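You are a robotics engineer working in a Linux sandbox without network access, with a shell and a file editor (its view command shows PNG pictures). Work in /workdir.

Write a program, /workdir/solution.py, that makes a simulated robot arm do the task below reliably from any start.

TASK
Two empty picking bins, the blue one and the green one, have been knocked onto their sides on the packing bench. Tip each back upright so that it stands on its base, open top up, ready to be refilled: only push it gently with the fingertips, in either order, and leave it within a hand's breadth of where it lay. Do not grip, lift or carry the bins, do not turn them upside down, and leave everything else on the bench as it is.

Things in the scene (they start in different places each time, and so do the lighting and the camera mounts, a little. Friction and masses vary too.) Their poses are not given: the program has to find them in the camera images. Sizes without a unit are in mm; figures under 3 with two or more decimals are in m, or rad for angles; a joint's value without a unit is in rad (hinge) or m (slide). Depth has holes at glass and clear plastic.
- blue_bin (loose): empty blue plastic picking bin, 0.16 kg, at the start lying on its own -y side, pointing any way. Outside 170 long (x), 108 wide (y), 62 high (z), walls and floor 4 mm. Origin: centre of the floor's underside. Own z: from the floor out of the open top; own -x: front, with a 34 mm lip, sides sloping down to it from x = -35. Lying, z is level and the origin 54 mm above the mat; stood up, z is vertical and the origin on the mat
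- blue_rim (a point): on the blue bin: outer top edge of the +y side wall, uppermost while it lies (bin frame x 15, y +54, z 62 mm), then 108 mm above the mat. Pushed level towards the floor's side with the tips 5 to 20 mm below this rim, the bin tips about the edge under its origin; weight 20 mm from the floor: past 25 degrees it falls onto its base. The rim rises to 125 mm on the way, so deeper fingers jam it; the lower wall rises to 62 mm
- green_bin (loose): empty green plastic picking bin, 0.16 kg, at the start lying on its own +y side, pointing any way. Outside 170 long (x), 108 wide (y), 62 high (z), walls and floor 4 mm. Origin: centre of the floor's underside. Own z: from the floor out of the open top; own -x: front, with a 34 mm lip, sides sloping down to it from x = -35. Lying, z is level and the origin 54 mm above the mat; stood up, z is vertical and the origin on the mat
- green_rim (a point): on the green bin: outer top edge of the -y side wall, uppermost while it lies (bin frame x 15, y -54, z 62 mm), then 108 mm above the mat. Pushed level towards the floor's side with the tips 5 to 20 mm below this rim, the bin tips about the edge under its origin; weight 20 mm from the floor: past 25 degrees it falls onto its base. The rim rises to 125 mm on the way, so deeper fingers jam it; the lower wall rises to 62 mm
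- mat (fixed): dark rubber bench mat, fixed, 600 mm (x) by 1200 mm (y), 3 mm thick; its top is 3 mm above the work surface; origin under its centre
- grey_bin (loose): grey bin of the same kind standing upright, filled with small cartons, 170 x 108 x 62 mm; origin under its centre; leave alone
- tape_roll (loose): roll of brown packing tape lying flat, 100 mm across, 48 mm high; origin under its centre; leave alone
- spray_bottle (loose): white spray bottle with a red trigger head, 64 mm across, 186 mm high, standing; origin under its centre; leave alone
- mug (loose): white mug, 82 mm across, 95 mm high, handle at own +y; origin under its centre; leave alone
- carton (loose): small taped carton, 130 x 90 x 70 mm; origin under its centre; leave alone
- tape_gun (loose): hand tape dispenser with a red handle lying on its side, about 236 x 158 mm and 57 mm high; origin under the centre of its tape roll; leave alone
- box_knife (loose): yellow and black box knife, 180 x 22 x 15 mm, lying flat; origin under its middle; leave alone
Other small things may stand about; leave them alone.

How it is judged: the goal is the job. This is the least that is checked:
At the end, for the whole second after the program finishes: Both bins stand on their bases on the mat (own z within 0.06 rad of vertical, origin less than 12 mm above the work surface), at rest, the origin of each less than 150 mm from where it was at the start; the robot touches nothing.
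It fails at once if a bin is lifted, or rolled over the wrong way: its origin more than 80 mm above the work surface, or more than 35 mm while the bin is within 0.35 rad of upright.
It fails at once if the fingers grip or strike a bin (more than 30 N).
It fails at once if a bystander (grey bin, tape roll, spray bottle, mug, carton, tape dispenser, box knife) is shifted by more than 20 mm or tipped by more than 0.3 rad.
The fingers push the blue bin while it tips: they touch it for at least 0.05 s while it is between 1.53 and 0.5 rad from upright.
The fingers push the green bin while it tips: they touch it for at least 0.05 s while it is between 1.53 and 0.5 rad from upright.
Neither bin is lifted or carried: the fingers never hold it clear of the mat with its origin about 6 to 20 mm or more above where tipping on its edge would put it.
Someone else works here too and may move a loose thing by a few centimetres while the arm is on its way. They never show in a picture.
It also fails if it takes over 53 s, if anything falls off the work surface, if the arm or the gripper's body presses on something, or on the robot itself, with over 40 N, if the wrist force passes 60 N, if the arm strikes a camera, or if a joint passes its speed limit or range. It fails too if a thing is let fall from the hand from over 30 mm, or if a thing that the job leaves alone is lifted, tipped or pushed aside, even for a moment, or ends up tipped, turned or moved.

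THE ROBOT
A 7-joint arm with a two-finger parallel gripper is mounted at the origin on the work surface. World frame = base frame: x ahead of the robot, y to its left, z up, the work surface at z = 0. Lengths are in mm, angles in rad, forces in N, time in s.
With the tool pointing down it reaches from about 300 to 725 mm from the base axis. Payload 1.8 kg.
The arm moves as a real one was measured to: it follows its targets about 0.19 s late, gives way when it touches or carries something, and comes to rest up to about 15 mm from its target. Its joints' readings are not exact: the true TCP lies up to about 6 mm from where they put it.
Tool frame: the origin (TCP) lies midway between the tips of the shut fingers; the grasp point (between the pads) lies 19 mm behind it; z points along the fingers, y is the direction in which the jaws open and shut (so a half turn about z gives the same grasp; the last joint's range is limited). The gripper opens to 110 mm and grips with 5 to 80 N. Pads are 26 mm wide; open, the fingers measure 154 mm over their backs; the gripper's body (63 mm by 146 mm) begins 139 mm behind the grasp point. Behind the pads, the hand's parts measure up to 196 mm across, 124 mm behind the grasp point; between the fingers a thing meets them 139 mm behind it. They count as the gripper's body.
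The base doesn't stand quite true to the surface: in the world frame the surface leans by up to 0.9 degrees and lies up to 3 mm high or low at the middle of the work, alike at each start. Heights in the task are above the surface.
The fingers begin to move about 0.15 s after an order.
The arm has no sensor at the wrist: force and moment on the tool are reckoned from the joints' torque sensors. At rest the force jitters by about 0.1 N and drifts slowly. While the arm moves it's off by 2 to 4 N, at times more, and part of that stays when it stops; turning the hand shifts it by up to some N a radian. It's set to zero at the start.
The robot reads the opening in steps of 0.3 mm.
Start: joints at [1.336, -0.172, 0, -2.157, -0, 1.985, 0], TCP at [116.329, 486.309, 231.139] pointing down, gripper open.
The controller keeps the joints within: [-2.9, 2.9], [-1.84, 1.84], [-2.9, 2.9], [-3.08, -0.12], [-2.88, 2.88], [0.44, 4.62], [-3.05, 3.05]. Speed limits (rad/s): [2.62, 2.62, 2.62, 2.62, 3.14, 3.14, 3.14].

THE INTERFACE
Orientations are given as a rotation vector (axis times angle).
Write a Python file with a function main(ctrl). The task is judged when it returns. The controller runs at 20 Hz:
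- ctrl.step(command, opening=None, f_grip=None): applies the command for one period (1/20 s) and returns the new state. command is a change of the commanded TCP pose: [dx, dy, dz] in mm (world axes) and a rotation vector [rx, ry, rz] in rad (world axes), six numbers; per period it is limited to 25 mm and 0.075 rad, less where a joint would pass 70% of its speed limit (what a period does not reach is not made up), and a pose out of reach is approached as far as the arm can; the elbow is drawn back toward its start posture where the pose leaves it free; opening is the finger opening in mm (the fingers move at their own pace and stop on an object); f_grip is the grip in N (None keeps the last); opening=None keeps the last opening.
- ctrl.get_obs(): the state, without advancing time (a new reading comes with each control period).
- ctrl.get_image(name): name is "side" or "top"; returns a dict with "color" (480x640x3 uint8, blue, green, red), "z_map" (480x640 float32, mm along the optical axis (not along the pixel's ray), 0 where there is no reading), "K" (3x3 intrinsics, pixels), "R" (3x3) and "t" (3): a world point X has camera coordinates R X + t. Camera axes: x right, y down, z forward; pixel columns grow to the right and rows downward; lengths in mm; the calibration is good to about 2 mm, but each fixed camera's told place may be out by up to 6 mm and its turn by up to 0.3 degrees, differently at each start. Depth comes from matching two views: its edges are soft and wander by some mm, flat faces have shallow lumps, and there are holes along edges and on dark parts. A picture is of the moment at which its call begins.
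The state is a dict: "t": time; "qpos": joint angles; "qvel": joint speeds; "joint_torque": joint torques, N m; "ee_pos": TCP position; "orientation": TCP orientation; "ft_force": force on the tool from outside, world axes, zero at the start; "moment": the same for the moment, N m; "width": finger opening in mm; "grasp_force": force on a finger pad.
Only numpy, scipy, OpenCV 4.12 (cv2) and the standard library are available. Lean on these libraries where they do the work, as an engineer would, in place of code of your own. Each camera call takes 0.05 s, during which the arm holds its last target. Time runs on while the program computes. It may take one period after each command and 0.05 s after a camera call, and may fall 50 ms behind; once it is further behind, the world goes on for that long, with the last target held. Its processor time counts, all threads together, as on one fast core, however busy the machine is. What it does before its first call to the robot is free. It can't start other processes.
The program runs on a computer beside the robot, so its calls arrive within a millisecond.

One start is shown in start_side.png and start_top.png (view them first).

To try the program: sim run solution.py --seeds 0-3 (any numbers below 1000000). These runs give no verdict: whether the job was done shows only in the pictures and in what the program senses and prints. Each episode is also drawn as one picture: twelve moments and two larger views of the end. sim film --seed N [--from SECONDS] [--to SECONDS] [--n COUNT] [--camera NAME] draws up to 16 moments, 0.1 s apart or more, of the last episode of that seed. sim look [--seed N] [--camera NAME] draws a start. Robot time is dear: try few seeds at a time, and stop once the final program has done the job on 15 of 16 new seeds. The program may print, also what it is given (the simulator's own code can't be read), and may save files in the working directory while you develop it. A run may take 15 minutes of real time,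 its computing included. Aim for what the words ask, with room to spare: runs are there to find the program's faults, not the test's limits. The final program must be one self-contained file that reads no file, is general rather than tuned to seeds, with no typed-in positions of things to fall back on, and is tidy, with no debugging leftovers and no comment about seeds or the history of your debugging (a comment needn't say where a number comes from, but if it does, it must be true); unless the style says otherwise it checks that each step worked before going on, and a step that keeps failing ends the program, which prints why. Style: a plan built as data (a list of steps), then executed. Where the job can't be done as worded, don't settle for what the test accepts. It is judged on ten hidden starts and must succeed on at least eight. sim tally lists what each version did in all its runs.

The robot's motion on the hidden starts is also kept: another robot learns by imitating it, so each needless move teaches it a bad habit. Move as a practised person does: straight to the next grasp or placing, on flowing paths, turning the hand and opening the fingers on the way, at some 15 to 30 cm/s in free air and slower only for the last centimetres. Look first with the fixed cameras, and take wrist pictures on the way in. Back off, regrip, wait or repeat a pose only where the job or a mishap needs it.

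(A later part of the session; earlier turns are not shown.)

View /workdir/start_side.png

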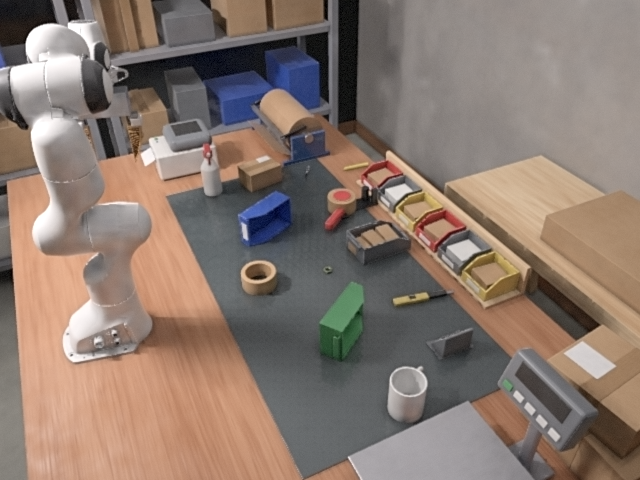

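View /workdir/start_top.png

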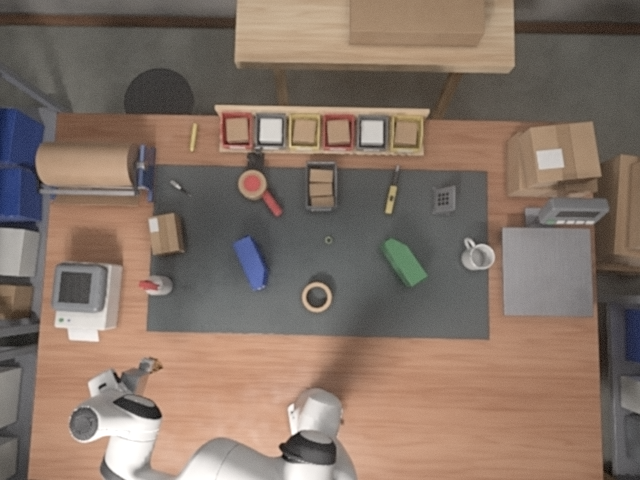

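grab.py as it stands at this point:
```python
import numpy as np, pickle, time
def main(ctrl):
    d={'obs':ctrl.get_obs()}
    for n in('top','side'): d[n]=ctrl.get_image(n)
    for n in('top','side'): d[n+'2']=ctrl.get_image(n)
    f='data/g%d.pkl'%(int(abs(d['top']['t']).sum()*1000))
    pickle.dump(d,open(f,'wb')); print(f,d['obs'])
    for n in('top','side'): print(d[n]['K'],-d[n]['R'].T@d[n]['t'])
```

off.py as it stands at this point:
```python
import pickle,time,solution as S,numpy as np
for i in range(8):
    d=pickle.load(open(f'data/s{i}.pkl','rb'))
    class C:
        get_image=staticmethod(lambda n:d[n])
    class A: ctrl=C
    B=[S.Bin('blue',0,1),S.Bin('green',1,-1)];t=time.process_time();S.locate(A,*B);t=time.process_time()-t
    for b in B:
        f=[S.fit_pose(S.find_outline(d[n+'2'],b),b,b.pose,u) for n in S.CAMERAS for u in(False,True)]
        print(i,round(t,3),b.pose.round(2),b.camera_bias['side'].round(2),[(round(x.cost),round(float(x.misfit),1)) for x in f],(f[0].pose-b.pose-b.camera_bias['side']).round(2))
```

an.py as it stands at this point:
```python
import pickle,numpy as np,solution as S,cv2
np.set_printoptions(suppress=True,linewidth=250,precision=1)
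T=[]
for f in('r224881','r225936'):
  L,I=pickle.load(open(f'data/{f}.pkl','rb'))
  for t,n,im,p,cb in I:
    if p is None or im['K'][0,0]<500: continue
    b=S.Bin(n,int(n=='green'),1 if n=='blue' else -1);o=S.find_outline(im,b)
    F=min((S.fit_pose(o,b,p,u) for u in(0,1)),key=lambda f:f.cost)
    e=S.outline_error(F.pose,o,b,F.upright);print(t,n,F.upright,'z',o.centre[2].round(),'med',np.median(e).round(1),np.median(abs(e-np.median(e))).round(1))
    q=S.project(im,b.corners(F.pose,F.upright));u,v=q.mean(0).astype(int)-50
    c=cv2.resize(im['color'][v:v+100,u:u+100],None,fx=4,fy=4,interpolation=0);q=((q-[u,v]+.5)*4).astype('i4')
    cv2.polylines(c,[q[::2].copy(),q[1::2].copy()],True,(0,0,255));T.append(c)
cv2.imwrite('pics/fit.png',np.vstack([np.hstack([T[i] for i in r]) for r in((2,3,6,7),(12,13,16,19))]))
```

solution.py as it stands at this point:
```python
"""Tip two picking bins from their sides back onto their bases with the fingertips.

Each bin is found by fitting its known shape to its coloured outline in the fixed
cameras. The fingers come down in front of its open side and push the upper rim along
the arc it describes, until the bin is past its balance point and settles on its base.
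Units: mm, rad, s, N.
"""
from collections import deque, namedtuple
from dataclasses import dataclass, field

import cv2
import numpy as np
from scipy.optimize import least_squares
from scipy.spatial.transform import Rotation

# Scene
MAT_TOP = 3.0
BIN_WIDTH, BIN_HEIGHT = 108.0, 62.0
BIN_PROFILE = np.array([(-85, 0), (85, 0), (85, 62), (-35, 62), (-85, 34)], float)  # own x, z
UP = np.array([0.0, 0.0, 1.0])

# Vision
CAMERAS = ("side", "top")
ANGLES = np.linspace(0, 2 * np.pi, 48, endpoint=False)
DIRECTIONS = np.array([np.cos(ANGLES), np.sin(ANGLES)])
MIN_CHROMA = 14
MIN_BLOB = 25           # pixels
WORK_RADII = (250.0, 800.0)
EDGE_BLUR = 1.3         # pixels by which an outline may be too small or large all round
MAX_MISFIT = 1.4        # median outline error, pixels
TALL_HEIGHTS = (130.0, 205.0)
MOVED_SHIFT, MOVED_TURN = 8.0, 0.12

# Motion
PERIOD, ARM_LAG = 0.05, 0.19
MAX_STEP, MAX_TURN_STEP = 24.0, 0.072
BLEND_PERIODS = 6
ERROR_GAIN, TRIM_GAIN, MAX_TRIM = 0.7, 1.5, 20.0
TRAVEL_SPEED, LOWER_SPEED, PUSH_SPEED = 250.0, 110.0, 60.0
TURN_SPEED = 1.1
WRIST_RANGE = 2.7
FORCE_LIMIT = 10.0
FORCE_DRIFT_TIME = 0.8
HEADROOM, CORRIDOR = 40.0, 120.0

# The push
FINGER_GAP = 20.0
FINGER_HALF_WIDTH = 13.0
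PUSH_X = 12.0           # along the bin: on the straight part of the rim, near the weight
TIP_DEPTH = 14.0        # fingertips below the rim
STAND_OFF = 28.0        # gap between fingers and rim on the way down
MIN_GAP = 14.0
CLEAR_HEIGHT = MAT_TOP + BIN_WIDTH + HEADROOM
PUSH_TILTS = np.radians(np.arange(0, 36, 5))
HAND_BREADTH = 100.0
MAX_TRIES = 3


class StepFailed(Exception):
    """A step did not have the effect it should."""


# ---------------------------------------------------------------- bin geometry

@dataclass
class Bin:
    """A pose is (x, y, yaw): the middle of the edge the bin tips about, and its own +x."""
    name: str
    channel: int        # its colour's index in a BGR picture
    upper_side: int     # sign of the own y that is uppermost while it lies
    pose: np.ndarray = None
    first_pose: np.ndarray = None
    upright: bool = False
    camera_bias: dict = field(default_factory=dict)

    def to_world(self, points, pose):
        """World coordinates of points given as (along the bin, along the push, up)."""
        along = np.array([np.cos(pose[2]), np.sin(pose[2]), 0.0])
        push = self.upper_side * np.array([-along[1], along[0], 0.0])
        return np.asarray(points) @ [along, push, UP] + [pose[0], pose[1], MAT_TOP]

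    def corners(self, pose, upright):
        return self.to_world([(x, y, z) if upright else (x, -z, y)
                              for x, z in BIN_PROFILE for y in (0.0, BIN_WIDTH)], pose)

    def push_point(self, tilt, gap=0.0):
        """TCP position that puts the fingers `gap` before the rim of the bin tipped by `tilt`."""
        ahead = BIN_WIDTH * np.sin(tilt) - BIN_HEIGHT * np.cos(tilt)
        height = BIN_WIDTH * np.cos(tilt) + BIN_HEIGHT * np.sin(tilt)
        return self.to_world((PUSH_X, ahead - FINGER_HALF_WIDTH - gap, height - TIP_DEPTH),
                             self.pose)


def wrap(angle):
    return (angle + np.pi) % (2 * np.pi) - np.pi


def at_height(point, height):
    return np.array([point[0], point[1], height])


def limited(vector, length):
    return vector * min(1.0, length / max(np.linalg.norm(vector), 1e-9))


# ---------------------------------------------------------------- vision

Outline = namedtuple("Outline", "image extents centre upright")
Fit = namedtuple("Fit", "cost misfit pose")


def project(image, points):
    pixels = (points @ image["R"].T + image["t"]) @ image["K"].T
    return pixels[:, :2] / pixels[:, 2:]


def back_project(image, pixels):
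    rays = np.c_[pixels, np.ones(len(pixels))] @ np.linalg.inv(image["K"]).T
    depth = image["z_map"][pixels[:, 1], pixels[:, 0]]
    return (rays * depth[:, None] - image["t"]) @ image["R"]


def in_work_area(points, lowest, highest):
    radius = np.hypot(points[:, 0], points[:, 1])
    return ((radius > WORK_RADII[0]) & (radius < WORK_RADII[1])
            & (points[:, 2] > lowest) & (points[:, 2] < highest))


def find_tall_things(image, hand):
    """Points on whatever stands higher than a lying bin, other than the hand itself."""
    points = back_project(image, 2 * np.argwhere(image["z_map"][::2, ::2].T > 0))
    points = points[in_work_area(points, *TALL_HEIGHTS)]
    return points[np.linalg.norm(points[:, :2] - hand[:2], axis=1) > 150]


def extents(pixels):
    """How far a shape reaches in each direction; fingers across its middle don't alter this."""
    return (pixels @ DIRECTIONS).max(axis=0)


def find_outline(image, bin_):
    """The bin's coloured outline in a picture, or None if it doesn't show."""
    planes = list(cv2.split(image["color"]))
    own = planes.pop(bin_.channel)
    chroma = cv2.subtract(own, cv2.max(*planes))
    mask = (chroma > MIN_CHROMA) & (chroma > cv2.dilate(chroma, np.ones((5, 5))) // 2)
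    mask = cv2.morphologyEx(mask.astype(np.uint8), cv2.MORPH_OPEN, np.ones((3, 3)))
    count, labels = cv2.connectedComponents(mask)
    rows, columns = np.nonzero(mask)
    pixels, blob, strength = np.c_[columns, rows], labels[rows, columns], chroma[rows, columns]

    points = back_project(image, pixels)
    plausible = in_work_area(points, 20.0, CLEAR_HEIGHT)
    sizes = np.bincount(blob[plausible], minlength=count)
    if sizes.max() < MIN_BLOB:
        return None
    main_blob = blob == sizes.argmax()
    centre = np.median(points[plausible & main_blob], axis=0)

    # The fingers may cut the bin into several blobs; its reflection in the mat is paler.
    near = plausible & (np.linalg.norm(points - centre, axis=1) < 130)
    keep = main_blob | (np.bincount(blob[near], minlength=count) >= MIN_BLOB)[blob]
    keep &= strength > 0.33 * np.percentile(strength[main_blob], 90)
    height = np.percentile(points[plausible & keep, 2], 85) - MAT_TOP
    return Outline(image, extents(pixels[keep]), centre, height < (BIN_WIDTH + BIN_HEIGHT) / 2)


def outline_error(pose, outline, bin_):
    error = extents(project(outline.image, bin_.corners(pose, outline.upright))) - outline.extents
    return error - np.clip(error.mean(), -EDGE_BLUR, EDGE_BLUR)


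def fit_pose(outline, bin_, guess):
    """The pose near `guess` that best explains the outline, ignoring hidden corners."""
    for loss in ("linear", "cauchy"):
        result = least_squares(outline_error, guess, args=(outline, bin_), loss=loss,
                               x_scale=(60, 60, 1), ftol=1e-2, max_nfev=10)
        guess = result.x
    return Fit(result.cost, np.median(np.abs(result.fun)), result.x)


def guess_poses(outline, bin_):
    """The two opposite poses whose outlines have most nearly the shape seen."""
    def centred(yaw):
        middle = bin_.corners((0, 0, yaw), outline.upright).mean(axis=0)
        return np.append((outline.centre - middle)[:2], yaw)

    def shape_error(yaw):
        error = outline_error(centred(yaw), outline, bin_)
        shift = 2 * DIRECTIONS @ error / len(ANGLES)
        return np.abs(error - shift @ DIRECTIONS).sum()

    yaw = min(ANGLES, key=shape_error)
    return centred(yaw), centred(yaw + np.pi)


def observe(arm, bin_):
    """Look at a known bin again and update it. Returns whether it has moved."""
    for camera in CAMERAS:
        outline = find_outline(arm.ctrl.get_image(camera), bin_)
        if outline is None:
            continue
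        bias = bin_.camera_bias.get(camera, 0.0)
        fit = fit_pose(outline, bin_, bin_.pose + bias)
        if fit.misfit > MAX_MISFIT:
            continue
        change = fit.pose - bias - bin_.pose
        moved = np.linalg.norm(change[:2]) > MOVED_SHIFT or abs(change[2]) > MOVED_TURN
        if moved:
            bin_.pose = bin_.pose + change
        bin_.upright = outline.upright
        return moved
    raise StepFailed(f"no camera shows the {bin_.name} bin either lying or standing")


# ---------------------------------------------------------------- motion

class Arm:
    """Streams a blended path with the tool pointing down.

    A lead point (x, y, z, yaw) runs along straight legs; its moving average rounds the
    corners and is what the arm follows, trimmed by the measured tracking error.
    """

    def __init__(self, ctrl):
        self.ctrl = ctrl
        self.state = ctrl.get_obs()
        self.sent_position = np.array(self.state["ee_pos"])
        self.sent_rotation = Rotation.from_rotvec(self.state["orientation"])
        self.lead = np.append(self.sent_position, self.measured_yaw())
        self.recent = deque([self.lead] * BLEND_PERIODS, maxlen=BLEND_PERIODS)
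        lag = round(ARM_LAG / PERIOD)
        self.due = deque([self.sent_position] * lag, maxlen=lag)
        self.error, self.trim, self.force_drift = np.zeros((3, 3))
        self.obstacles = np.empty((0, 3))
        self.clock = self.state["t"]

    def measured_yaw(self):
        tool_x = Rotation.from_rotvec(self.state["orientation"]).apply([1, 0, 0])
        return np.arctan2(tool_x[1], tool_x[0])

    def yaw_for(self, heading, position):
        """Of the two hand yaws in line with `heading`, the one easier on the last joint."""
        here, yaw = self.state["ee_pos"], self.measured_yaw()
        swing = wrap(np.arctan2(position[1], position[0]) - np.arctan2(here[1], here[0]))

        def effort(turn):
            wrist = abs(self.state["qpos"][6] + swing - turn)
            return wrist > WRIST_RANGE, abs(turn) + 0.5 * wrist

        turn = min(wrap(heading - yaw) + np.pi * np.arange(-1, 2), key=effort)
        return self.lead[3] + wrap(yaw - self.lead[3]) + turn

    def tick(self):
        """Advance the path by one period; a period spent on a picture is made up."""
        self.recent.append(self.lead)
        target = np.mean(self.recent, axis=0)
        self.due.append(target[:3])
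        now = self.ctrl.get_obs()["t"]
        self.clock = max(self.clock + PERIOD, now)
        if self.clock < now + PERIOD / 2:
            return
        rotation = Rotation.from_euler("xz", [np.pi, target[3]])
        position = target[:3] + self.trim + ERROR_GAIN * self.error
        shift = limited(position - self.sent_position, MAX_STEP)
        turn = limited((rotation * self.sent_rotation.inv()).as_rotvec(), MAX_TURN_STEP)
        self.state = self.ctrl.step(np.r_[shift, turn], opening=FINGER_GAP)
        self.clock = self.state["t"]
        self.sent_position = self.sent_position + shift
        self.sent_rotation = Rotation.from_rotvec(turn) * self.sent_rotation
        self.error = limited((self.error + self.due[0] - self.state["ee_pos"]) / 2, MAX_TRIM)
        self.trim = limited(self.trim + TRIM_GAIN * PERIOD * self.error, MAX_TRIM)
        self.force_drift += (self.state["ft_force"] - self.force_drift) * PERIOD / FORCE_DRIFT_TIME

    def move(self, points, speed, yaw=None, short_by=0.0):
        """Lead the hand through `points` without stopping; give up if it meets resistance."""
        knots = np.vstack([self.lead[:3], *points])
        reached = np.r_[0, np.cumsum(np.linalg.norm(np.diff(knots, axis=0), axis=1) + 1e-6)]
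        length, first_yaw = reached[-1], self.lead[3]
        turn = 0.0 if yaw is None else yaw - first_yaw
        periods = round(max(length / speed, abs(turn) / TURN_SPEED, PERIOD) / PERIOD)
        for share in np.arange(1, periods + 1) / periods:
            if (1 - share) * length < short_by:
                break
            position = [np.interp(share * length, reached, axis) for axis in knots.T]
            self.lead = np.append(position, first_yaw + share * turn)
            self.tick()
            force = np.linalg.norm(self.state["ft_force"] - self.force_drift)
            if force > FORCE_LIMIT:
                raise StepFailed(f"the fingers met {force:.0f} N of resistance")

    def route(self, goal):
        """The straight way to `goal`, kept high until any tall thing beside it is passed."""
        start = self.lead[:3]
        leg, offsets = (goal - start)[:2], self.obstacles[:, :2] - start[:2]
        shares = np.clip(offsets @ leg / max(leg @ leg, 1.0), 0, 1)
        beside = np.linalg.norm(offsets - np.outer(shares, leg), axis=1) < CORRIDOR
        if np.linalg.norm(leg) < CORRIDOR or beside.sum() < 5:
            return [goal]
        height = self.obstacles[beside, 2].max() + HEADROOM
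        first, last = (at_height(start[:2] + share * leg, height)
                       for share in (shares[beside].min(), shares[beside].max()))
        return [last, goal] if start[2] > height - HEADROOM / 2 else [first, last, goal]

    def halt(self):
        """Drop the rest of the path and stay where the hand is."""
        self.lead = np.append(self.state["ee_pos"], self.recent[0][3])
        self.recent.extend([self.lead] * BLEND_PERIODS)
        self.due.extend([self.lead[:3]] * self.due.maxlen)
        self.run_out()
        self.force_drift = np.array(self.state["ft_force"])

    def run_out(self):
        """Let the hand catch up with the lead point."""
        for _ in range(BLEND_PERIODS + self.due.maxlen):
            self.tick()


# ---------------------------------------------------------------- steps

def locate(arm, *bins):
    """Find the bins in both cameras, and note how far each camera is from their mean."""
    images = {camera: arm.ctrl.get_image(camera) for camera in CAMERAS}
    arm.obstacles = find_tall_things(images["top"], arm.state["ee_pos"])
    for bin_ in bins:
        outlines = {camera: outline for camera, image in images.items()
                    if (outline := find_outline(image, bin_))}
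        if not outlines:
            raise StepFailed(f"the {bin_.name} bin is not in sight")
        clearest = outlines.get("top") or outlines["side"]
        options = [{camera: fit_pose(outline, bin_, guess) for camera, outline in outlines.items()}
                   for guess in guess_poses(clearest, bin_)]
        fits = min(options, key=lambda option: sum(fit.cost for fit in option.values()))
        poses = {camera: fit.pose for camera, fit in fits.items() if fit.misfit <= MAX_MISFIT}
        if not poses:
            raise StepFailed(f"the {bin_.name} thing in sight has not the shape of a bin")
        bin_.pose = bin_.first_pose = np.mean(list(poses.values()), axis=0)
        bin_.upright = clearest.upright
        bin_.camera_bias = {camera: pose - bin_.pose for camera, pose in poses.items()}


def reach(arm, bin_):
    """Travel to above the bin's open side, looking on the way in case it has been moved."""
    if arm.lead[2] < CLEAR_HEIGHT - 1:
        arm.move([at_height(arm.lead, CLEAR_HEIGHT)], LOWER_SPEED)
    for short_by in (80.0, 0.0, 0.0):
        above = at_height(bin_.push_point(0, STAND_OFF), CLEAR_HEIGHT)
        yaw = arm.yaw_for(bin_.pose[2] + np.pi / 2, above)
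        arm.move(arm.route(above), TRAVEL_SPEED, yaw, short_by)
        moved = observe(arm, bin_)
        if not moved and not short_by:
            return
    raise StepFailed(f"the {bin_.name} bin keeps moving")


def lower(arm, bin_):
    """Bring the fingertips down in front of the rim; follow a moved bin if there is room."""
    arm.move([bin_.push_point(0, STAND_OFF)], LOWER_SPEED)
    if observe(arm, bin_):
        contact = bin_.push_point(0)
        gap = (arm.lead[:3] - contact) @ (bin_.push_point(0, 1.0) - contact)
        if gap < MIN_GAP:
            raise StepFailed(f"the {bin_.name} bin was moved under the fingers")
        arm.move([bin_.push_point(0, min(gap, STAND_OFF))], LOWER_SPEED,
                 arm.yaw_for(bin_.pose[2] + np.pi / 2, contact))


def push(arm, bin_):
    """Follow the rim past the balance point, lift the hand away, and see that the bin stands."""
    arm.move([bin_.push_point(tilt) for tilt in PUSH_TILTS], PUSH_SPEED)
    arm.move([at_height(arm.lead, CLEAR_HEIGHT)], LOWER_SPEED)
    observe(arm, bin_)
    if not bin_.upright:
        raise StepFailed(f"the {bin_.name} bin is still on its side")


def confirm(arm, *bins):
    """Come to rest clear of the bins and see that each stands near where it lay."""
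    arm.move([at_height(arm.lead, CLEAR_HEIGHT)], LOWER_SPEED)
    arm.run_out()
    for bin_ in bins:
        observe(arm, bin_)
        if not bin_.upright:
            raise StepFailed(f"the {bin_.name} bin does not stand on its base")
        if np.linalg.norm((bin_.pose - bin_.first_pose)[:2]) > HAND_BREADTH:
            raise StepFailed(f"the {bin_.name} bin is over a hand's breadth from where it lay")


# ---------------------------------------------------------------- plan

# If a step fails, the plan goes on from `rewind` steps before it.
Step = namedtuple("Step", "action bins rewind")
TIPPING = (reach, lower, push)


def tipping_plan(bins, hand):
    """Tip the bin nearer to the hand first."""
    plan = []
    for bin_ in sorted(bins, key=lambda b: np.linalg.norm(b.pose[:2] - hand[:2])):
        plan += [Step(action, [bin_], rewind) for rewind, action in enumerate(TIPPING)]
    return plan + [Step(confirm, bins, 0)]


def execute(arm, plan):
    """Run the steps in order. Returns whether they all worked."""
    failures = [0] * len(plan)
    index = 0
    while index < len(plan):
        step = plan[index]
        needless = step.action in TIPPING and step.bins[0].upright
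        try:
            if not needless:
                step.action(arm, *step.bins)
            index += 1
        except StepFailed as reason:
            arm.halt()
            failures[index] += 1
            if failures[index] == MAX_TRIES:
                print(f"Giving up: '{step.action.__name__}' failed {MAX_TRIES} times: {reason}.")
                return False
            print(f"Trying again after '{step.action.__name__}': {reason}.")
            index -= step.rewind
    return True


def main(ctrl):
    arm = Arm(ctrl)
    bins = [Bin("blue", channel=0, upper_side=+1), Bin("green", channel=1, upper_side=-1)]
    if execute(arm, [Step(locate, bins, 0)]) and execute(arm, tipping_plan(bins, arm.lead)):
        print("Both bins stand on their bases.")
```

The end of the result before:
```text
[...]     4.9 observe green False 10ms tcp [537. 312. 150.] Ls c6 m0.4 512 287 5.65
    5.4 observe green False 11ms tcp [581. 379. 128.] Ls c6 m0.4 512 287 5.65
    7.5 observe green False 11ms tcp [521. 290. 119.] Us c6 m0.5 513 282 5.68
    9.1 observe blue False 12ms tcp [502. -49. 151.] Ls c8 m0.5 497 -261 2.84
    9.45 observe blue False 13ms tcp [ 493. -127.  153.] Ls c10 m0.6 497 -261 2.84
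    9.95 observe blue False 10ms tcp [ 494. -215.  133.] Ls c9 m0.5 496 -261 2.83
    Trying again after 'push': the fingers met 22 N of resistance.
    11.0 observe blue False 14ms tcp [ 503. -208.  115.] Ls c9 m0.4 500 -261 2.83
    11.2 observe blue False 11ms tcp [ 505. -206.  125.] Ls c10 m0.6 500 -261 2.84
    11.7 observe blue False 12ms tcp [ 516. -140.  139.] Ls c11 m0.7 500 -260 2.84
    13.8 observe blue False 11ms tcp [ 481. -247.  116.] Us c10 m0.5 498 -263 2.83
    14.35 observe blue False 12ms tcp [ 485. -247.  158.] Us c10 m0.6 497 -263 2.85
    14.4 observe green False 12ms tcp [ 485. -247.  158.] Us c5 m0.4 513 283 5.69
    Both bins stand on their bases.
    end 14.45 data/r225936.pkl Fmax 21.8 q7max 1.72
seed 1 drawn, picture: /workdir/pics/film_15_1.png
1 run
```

```bash
cd /workdir; sed -i 's/MAX_TRIM = 0.7, 1.5, 20.0/MAX_TRIM = 0.3, 1.5, 20.0/' solution.py; sim run solution.py --seeds 100-107; sim tally | tail -2
cat > m.py <<'E'
import cv2,glob,sys,numpy as np,os
T=[]
for s in range(int(sys.argv[1]),int(sys.argv[1])+8):
    im=cv2.imread(max(glob.glob(f'pics/film_*_{s}.png'),key=os.path.getmtime))
    t=np.hstack([im[770:1100,100:500],im[770:1100,720:1120]]);cv2.putText(t,str(s),(5,25),0,.8,(0,255,255),2);T.append(t)
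cv2.imwrite('pics/ends.png',np.vstack([np.hstack(T[i:i+2]) for i in range(0,8,2)]))
E
python3 m.py 100
```

View /workdir/pics/ends.png

```text
seed 100: ran (11.2 s)
  peaks (forces smoothed over 0.04 s; joint_speed as a share of its limit): {'wrist_N': 1.95, 'joint_speed': 0.27}
  printed:
    Both bins stand on their bases.
seed 101: ran (11.55 s)
  peaks (forces smoothed over 0.04 s; joint_speed as a share of its limit): {'wrist_N': 1.95, 'joint_speed': 0.28}
  printed:
    Both bins stand on their bases.
seed 102: ran (10.45 s)
  peaks (forces smoothed over 0.04 s; joint_speed as a share of its limit): {'wrist_N': 1.85, 'joint_speed': 0.16}; upsets: ['blue_bin was moved 26 mm at 1.3 s']
  printed:
    Both bins stand on their bases.
seed 103: ran (10.55 s)
  peaks (forces smoothed over 0.04 s; joint_speed as a share of its limit): {'wrist_N': 1.87, 'joint_speed': 0.46}; upsets: ['blue_bin was moved 18 mm at 5.6 s']
  printed:
    Both bins stand on their bases.
seed 104: ran (10.35 s)
  peaks (forces smoothed over 0.04 s; joint_speed as a share of its limit): {'wrist_N': 1.89, 'joint_speed': 0.39}
  printed:
    Both bins stand on their bases.
seed 105: ran (11.25 s)
  peaks (forces smoothed over 0.04 s; joint_speed as a share of its limit): {'wrist_N': 1.88, 'joint_speed': 0.24}; upsets: ['blue_bin was moved 29 mm at 1.6 s']
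  printed:
    Both bins stand on their bases.
seed 106: ran (5.75 s)
  peaks (forces smoothed over 0.04 s; joint_speed as a share of its limit): {'wrist_N': 4.67, 'joint_speed': 0.28}
  printed:
    Trying again after 'reach': no camera shows the green bin either lying or standing.
    Trying again after 'reach': no camera shows the green bin either lying or standing.
    Giving up: 'reach' failed 3 times: no camera shows the green bin either lying or standing.
seed 107: ran (12.05 s)
  peaks (forces smoothed over 0.04 s; joint_speed as a share of its limit): {'wrist_N': 1.95, 'joint_speed': 0.25}
  printed:
    Both bins stand on their bases.
seed 100 drawn, picture: /workdir/pics/film_23_100.png
seed 101 drawn, picture: /workdir/pics/film_23_101.png
seed 102 drawn, picture: /workdir/pics/film_23_102.png
seed 103 drawn, picture: /workdir/pics/film_23_103.png
seed 104 drawn, picture: /workdir/pics/film_23_104.png
seed 105 drawn, picture: /workdir/pics/film_23_105.png
seed 106 drawn, picture: /workdir/pics/film_23_106.png
seed 107 drawn, picture: /workdir/pics/film_23_107.png
8 run
version 4, fault.py: 1 runs, on seeds 1; peak wrist force 24 N, highest fall 14 mm, largest shift of a thing to be left alone 0 mm
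version 5, solution.py as it stands: 8 runs, on seeds 100-107; peak wrist force 5 N, highest fall 16 mm, largest shift of a thing to be left alone 0 mm
```

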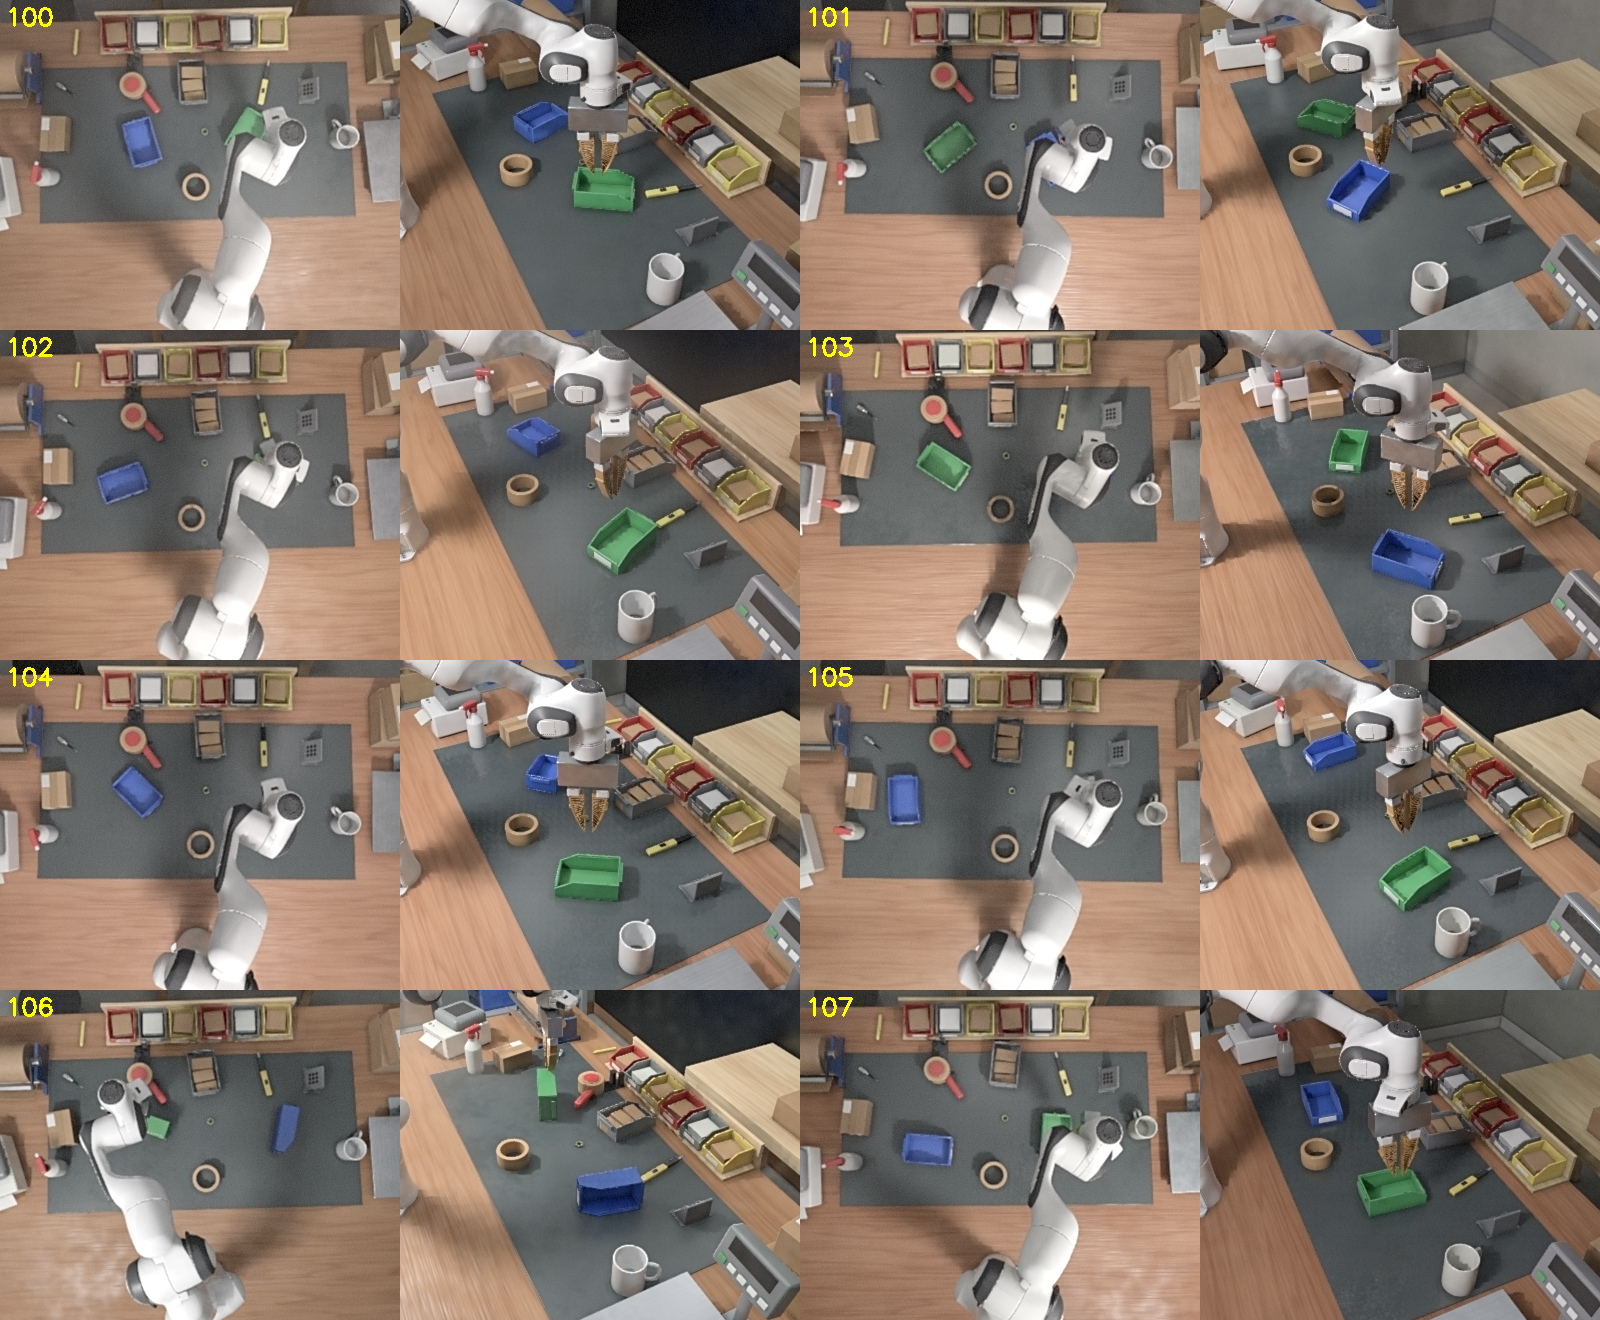

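```bash
cd /workdir; cat solution.py devtail.py > dev.py; sim run dev.py --seeds 106; cat > an.py <<'E'
import pickle,numpy as np,solution as S,cv2,glob,os
L,I=pickle.load(open(max(glob.glob('data/r*'),key=os.path.getmtime),'rb'))
T=[]
for t,n,im,p,cb in I:
    if n!='green' or im['K'][0,0]<500: continue
    b=S.Bin(n,1,-1);o=S.find_outline(im,b);print(t,o.centre,o.upright,o.extents[::6].round())
    u,v=S.project(im,o.centre[None])[0].astype(int)-50
    c=im['color'][v:v+100,u:u+100];ch=cv2.subtract(c[...,1].copy(),np.maximum(c[...,0],c[...,2]))
    m=((ch>14)&(ch>cv2.dilate(ch,np.ones((5,5)))//2)).astype('u1')*255
    T.append(cv2.resize(np.hstack([c,cv2.applyColorMap(ch*3,cv2.COLORMAP_TURBO),cv2.merge([m]*3)]),None,fx=5,fy=5,interpolation=0))
print(ch[20:95:2,36:66:2])
cv2.imwrite('pics/fit.png',np.vstack([T[0],T[-1]]))
E
python3 an.py
```

View /workdir/pics/fit.png

```text
seed 106: ran (5.75 s)
  peaks (forces smoothed over 0.04 s; joint_speed as a share of its limit): {'wrist_N': 4.66, 'joint_speed': 0.28}
  printed:
    0.0 locate blue None 79ms tcp [117. 487. 232.] Ls c7 m0.4 547 -283 6.08 | Lt c4 m0.3 546 -286 6.08 | Ls c26 m1.2 540 -340 9.23 | Lt c25 m0.9 542 -341 9.28 | Ls c30 m1.8 558 234 4.36 | Lt c7 m0.5 552 215 4.36 | Ls c28 m1.3 608 204 7.42 | Lt c22 m0.8 602 190 7.50
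    2.2 observe green True 17ms tcp [509. 245. 173.] Ls c23 m1.1 555 226 4.39
    2.55 observe green EXC 48ms tcp [586. 207. 161.] Ls c31 m1.7 558 232 4.38 | Lt c100 m11.6 527 156 4.47
    Trying again after 'reach': no camera shows the green bin either lying or standing.
    3.1 observe green EXC 36ms tcp [602. 221. 154.] Ls c30 m1.4 558 232 4.39 | Lt c76 m3.5 535 119 4.50
    Trying again after 'reach': no camera shows the green bin either lying or standing.
    3.65 observe green False 19ms tcp [601. 225. 151.] Ls c29 m1.4 558 232 4.39
    3.9 observe green EXC 44ms tcp [606. 223. 150.] Ls c31 m1.5 559 235 4.40 | Lt c77 m4.2 526 127 4.26
    Giving up: 'reach' failed 3 times: no camera shows the green bin either lying or standing.
    end 4.45 data/r225781.pkl Fmax 6.8 q7max 0.48
seed 106 drawn, picture: /workdir/pics/film_24_106.png
1 run
0.1 [559.96328148 142.02159211  85.35306853] False [ 299.  373.  233.  -37. -278. -325. -180.   77.]
2.25 [558.1914035  141.03865843  96.40511424] False [ 300.  374.  234.  -35. -278. -325. -180.   77.]
2.6 [559.73889532 139.33267072  93.47799997] False [ 300.  373.  233.  -37. -278. -325. -180.   78.]
3.15 [559.91763642 144.52444125  86.04441026] False [ 300.  373.  233.  -37. -278. -325. -180.   78.]
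3.7 [561.60584182 147.89189895  96.30344652] False [ 300.  373.  233.  -37. -278. -325. -180.   78.]
3.95 [560.94199741 147.7927251   92.58994523] False [ 300.  373.  232.  -37. -278. -325. -180.   78.]
[[ 2  4  6  8  9  9  0  0  0  3  4  4  5  0  0]
 [ 5 15 23 26 28 30 22  9  8  9  8  7  4  0  0]
 [10 28 42 48 49 49 48 36 25 18 12  9  2  0  0]
 [12 34 52 58 59 59 57 53 43 29 16  5  0  0  0]
 [12 34 53 60 61 61 60 58 52 39 23  8  1  0  0]
 [11 33 53 60 61 61 61 60 58 51 38 17  4  0  0]
 [11 32 52 60 61 61 62 62 61 58 46 25  7  0  0]
 [10 30 51 60 62 62 62 62 61 60 51 29  8  0  0]
 [ 9 29 50 60 61 61 62 61 61 60 53 32 10  0  0]
 [ 8 27 49 59 61 61 61 61 61 61 54 35 13  1  0]
 [ 8 26 47 59 61 61 61 61 61 61 56 38 15  2  0]
 [ 7 24 47 58 61 61 61 61 61 61 56 41 16  3  0]
 [ 6 23 45 57 60 61 61 61 61 61 57 43 18  4  0]
 [ 6 22 44 57 59 61 60 61 62 61 58 44 21  5  0]
 [ 5 21 43 56 59 60 60 60 61 60 57 46 24  6  0]
 [ 6 19 39 52 54 55 55 56 55 55 53 44 24  7  1]
 [ 4 16 31 42 44 44 44 44 44 44 42 36 21  7  2]
 [ 4 12 23 30 31 31 31 31 32 32 32 27 16  5  1]
 [ 3  9 19 25 25 25 25 25 26 27 27 24 14  5  1]
 [ 4  8 18 23 23 24 23 23 24 26 26 22 13  5  2]
 [ 4  8 17 23 24 23 22 23 23 25 25 21 12  5  1]
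 [ 4  8 16 23 23 22 22 21 22 24 24 20 12  5  2]
 [ 3  8 16 22 23 22 21 20 22 24 25 20 12  5  2]
 [ 4  7 16 22 23 22 21 20 22 24 24 20 12  6  2]
 [ 3  7 15 22 22 22 21 20 21 23 23 20 12  5  3]
 [ 3  7 15 20 22 22 20 20 21 23 23 19 12  5  3]
 [ 3  7 14 19 21 21 21 20 21 22 22 18 12  5  4]
 [ 3  6 12 18 21 21 21 21 20 20 20 17 10  6  4]
 [ 2  5 11 17 19 19 19 18 18 18 16 14  9  5  3]
 [ 2  4  9 13 15 15 16 16 15 14 12 10  7  5  3]
 [ 2  2  5  8  9  9  9  9  9  8  7  6  5  4  3]
 [ 1  2  3  3  4  4  3  4  4  4  3  3  3  3  2]
 [ 1  1  2  1  2  2  2  2  2  2  1  2  2  2  1]
 [ 1  1  1  1  1  1  1  1  1  2  1  1  2  1  1]
 [ 1  1  1  1  1  1  1  1  1  1  1  1  1  1  1]
 [ 1  1  1  1  1  1  1  1  1  1  1  1  1  1  0]
 [ 0  0  0  0  1  0  1  1  1  1  0  1  0  0  0]
 [ 0  0  0  1  0  1  1  1  1  1  1  0  1  1  0]]
```

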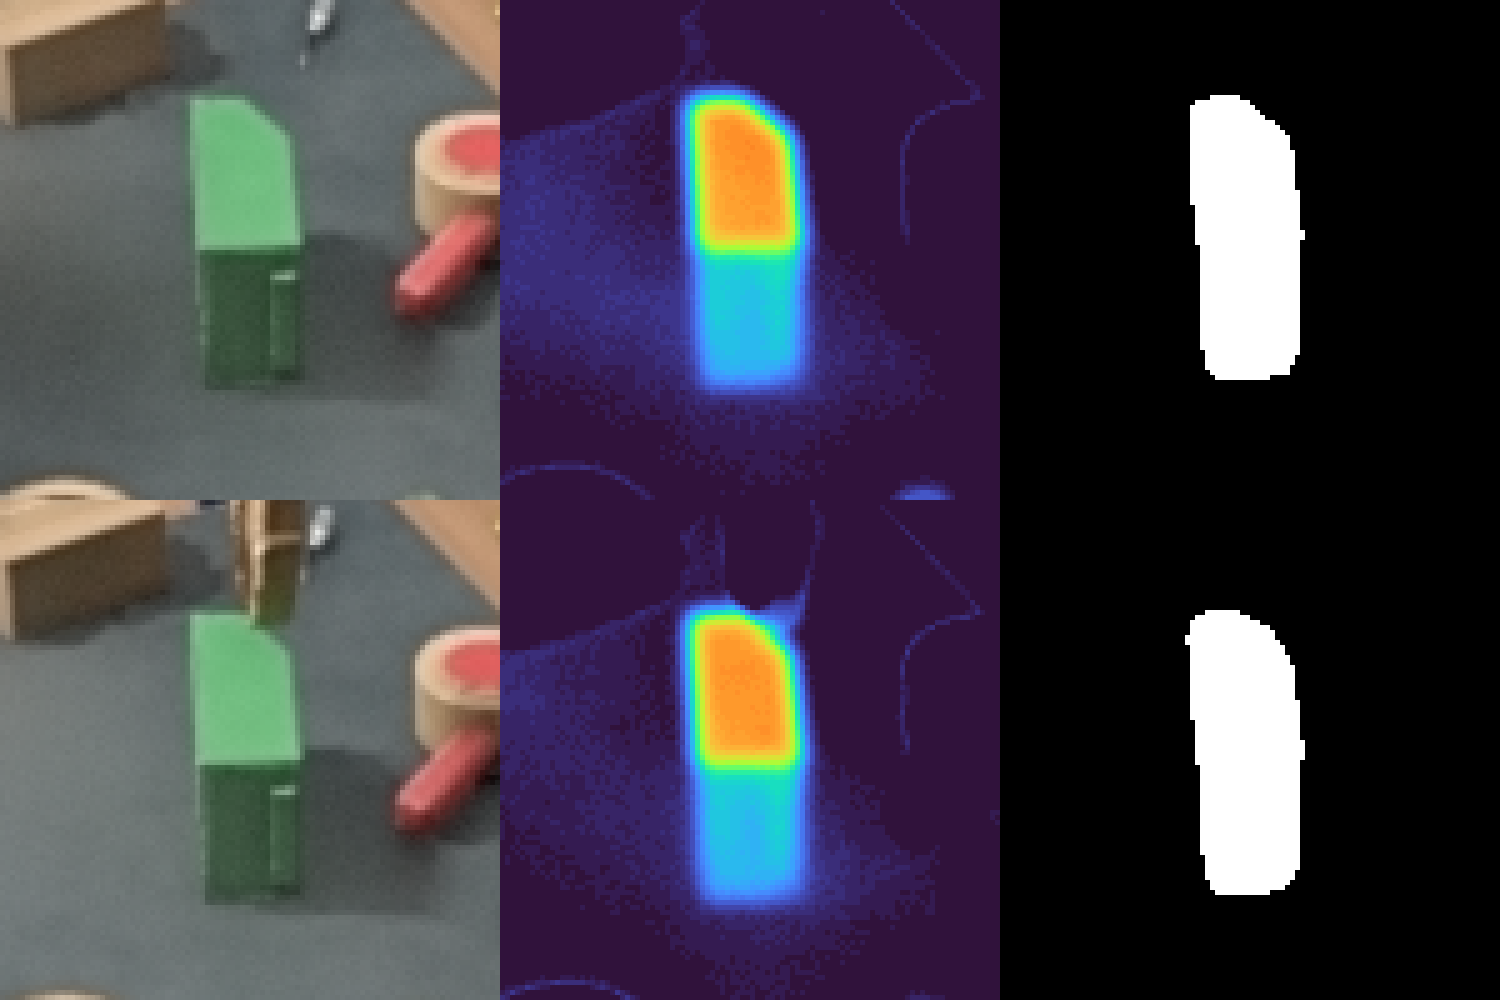

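```bash
cd /workdir; sim run grab.py --seeds 10-21 >/dev/null; cat > off.py <<'E'
import pickle,glob,numpy as np,types,sys
src=open('solution.py').read()
old='    keep &= strength > 0.33 * np.percentile(strength[main_blob], 90)\n'
def variant(mc,a,r):
    s=src.replace('MIN_CHROMA = 14',f'MIN_CHROMA = {mc}').replace(old,f'''    purity = strength / own[rows, columns]
    keep &= (strength > {a} * np.percentile(strength[main_blob], 90)) | (purity > {r} * np.median(purity[main_blob & plausible]))
''');m=types.ModuleType('m');sys.modules['m']=m;exec(s,m.__dict__);return m
D=[pickle.load(open(f,'rb')) for f in sorted(glob.glob('data/[sg]*.pkl'))]
for f in sorted(glob.glob('data/r*.pkl')):
    I=pickle.load(open(f,'rb'))[1];D.append({'side':I[0][2],'top':I[1][2]})
for v in[(14,.33,9),(14,.33,.7),(10,.33,.7),(10,.33,.6),(10,.33,.5),(8,.33,.6),(10,.4,.6),(10,.5,.6),(10,9,.5)]:
  S=variant(*v)
  for g in(1,.7):
    M=[];H=[];mg=[]
    for d in D:
      for b in(S.Bin('blue',0,1),S.Bin('green',1,-1)):
        O=[S.find_outline({**d[n],'color':(d[n]['color']*g).astype('u1')},b) for n in S.CAMERAS]
        F=sorted([[S.fit_pose(o,b,p) for o in O] for p in S.guess_poses(O[1],b)],key=lambda f:f[0].cost+f[1].cost)
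        M.append([f.misfit for f in F[0]]+[f.cost for f in F[0]]);H+=[o.upright for o in O];mg.append(sum(f.cost for f in F[1])/sum(f.cost for f in F[0]))
    print(v,g,'mean',np.mean(M,0).round(2),'max',np.max(M,0).round(1),'up',sum(H),'flip margin %.1f'%min(mg))
E
python3 off.py
```

```text
(14, 0.33, 9) 1 mean [0.38 0.39 6.07 6.07] max [ 1.8  0.7 29.9 12.6] up 0 flip margin 1.4
(14, 0.33, 9) 0.7 mean [0.46 0.43 7.99 6.92] max [ 2.2  0.8 38.  18. ] up 0 flip margin 1.3
(14, 0.33, 0.7) 1 mean [0.32 0.39 4.86 6.07] max [ 0.7  0.6 19.9 12.2] up 0 flip margin 1.8
(14, 0.33, 0.7) 0.7 mean [0.43 0.43 7.45 6.9 ] max [ 2.2  0.8 38.  18. ] up 0 flip margin 1.3
(10, 0.33, 0.7) 1 mean [0.31 0.38 4.31 5.86] max [ 0.5  0.6  8.8 12.2] up 0 flip margin 1.9
(10, 0.33, 0.7) 0.7 mean [0.34 0.39 5.13 6.01] max [ 1.2  0.6 25.7 10.6] up 0 flip margin 1.5
(10, 0.33, 0.6) 1 mean [0.33 0.38 4.57 5.76] max [ 0.7  0.6 15.6 10.9] up 0 flip margin 2.1
(10, 0.33, 0.6) 0.7 mean [0.35 0.39 5.46 5.96] max [ 1.2  0.6 25.7  9.8] up 0 flip margin 1.5
(10, 0.33, 0.5) 1 mean [0.34 0.37 4.77 5.6 ] max [ 1.1  0.6 23.8 10.9] up 0 flip margin 1.8
(10, 0.33, 0.5) 0.7 mean [0.36 0.38 5.58 5.74] max [ 1.2  0.6 25.7  9.8] up 0 flip margin 1.5
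(8, 0.33, 0.6) 1 mean [0.33 0.38 4.57 5.76] max [ 0.7  0.6 15.6 10.9] up 0 flip margin 2.1
(8, 0.33, 0.6) 0.7 mean [0.34 0.37 4.9  5.63] max [ 0.8  0.6 18.7  9.4] up 0 flip margin 2.1
(10, 0.4, 0.6) 1 mean [0.33 0.38 4.71 6.  ] max [ 0.6  0.6 15.9  9.2] up 0 flip margin 2.3
(10, 0.4, 0.6) 0.7 mean [0.36 0.39 5.51 6.18] max [ 1.2  0.6 25.7  9.8] up 0 flip margin 1.5
(10, 0.5, 0.6) 1 mean [0.36 0.4  5.27 6.46] max [ 0.7  0.6 16.3 10.4] up 0 flip margin 2.2
(10, 0.5, 0.6) 0.7 mean [0.39 0.41 6.05 6.78] max [ 1.2  0.6 25.7 11.3] up 0 flip margin 1.4
(10, 9, 0.5) 1 mean [0.35 0.37 5.13 5.77] max [ 1.1  0.6 23.8 11. ] up 0 flip margin 1.8
(10, 9, 0.5) 0.7 mean [0.38 0.39 5.93 5.91] max [ 1.2  0.7 25.7 10.3] up 0 flip margin 1.5
```

```bash
cd /workdir; python3 - <<'E'
s=open('solution.py').read()
def R(a,b):
    global s
    assert s.count(a)==1,a
    s=s.replace(a,b)
R("MIN_CHROMA = 14","MIN_CHROMA = 8");R("MAX_MISFIT = 1.4","MAX_MISFIT = 2.0")
R("""    sizes = np.bincount(blob[plausible], minlength=count)
    if sizes.max() < MIN_BLOB:
        return None
    main_blob = blob == sizes.argmax()
""","""    sizes = np.bincount(blob[plausible & (strength > 2 * MIN_CHROMA)], minlength=count)
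    if sizes.max() < MIN_BLOB:
        return None
    main_blob = blob == sizes.argmax()
""")
R("several blobs; its reflection in the mat is paler.","several blobs.")
R("    keep &= strength > 0.33 * np.percentile(strength[main_blob], 90)\n","""    # A shaded face is dim but pure in colour; a reflection in the mat is both dim and pale.
    purity = strength / own[rows, columns]
    keep &= ((strength > 0.35 * np.percentile(strength[main_blob & plausible], 90))
             | (purity > 0.7 * np.median(purity[main_blob & plausible])))
""")
open('solution.py','w').write(s)
E
cat > off.py <<'E'
import pickle,glob,numpy as np,solution as S,time
D=[pickle.load(open(f,'rb')) for f in sorted(glob.glob('data/[sg]*.pkl'))];M=[]
for f in sorted(glob.glob('data/r*.pkl')):
    I=pickle.load(open(f,'rb'))[1];D.append({'side':I[0][2],'top':I[1][2]});r=[]
    for t,n,im,p,cb in I:
        if p is None: continue
        b=S.Bin(n,int(n=='green'),1 if n=='blue' else -1);o=S.find_outline(im,b)
        r.append(('t' if im['K'][0,0]<500 else '')+('-' if o is None else 'LU'[int(o.upright)]+'%.1f'%S.fit_pose(o,b,p).misfit))
    print(*r)
for g in(1,.7,1.2,(1.08,1,.92),(.9,1,1.08),(1,1.04,1)):
    M=[];H=[];mg=[];t=time.process_time()
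    for d in D:
      for b in(S.Bin('blue',0,1),S.Bin('green',1,-1)):
        O=[S.find_outline({**d[n],'color':(d[n]['color']*np.array(g,float)).clip(0,255).astype('u1')},b) for n in S.CAMERAS]
        F=sorted([[S.fit_pose(o,b,p) for o in O] for p in S.guess_poses(O[1],b)],key=lambda f:f[0].cost+f[1].cost)
        M.append([f.misfit for f in F[0]]+[f.cost for f in F[0]]);H+=[o.upright for o in O];mg.append(sum(f.cost for f in F[1])/sum(f.cost for f in F[0]))
    print(g,'mean',np.mean(M,0).round(2),'max',np.max(M,0).round(1),'up',sum(H),'flip margin %.1f'%min(mg),round((time.process_time()-t)/len(D),3))
E
python3 off.py
```

```text
L0.3 L0.4 L0.4 U0.3 L0.4 L0.4 L0.6 U0.2 U0.3 U0.5
L0.4 L0.4 L0.4 U0.6 L0.5 L0.4 L0.5 U0.6 U0.5 U0.3
L0.5 L0.7 tL11.7 L0.6 tL3.8 L0.6 L0.6 tL4.2
L0.3 L0.3 L0.4 L0.3 L0.5 L0.3 L0.4 U0.4 L0.4 L0.4 L0.4 L0.5 L0.5 L0.4 U0.4 U0.4 U0.4
L0.3 L0.3 L0.3 U0.3 L0.3 L0.3 L0.3 U0.5 U0.3 U0.5
L0.2 L0.2 L0.2 L0.2 L0.2 L0.2 U0.3 L0.4 L0.3 L0.6 U0.3 U0.7 U0.3
1 mean [0.31 0.39 4.26 6.01] max [ 0.5  0.6  8.8 11.2] up 0 flip margin 2.0 0.056
0.7 mean [0.31 0.39 4.5  5.86] max [ 0.6  0.6  8.5 11.3] up 0 flip margin 2.0 0.056
1.2 mean [0.31 0.38 4.36 5.95] max [0.5 0.5 9.  9.5] up 0 flip margin 2.7 0.056
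(1.08, 1, 0.92) mean [13.21  3.9  42.88 18.25] max [124.6  77.7 207.2 163.8] up 7 flip margin 1.0 0.197
(0.9, 1, 1.08) mean [0.35 0.46 5.21 7.55] max [ 0.6  0.8 11.9 13.8] up 0 flip margin 1.7 0.061
(1, 1.04, 1) mean [0.32 0.37 4.39 5.7 ] max [ 0.5  0.7  8.5 12. ] up 0 flip margin 2.0 0.063
```

```bash
cd /workdir; python3 - <<'E'
s=open('solution.py').read()
def R(a,b):
    global s
    assert s.count(a)==1,a
    s=s.replace(a,b)
R("def in_work_area(",'''def sample_pixels(image, stride):
    """(column, row) of every `stride`-th pixel that has a depth reading."""
    return stride * np.argwhere(image["z_map"][::stride, ::stride].T > 0)


def in_work_area(''')
R('2 * np.argwhere(image["z_map"][::2, ::2].T > 0))','sample_pixels(image, 2))')
R("    mask = (chroma > MIN_CHROMA) &","""    samples = sample_pixels(image, 6)
    bench = samples[in_work_area(back_project(image, samples), -20.0, 20.0)]
    threshold = np.percentile(chroma[bench[:, 1], bench[:, 0]], 95) + CHROMA_MARGIN
    mask = (chroma > threshold) &""")
R("2 * MIN_CHROMA","threshold + 2 * CHROMA_MARGIN")
R("MIN_CHROMA = 8","CHROMA_MARGIN = 5       # above the tint that the light gives the bench")
R("    sizes = np.bincount(blob[plausible & (strength > threshold + 2 * CHROMA_MARGIN)], minlength=count)","    vivid = strength > threshold + 2 * CHROMA_MARGIN\n    sizes = np.bincount(blob[plausible & vivid], minlength=count)")
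open('solution.py','w').write(s)
E
python3 off.py
```

```text
L0.3 L0.4 L0.4 U0.3 L0.4 L0.4 L0.6 U0.2 U0.3 U0.5
L0.4 L0.4 L0.4 U0.6 L0.5 L0.4 L0.5 U0.6 U0.5 U0.3
L0.5 L0.7 tL11.7 L0.6 tL3.8 L0.6 L0.6 tL4.2
L0.3 L0.3 L0.4 L0.3 L0.5 L0.3 L0.4 U0.4 L0.4 L0.4 L0.4 L0.5 L0.5 L0.4 U0.4 U0.4 U0.4
L0.3 L0.3 L0.3 U0.3 L0.3 L0.3 L0.3 U0.5 U0.3 U0.5
L0.2 L0.2 L0.2 L0.2 L0.2 L0.2 U0.3 L0.4 L0.3 L0.6 U0.3 U0.7 U0.3
1 mean [0.31 0.39 4.26 6.01] max [ 0.5  0.6  8.8 11.2] up 0 flip margin 2.0 0.055
0.7 mean [0.31 0.39 4.41 5.83] max [ 0.6  0.6  8.5 11.3] up 0 flip margin 2.0 0.058
1.2 mean [0.31 0.38 4.37 5.95] max [0.5 0.5 9.  9.5] up 0 flip margin 2.6 0.061
(1.08, 1, 0.92) mean [0.37 0.45 5.47 7.19] max [ 0.8  0.8 16.8 13.2] up 0 flip margin 1.9 0.066
(0.9, 1, 1.08) mean [0.35 0.46 5.2  7.55] max [ 0.6  0.8 11.9 13.8] up 0 flip margin 1.7 0.067
(1, 1.04, 1) mean [0.32 0.37 4.37 5.7 ] max [ 0.5  0.7  8.5 12. ] up 0 flip margin 2.0 0.069
```

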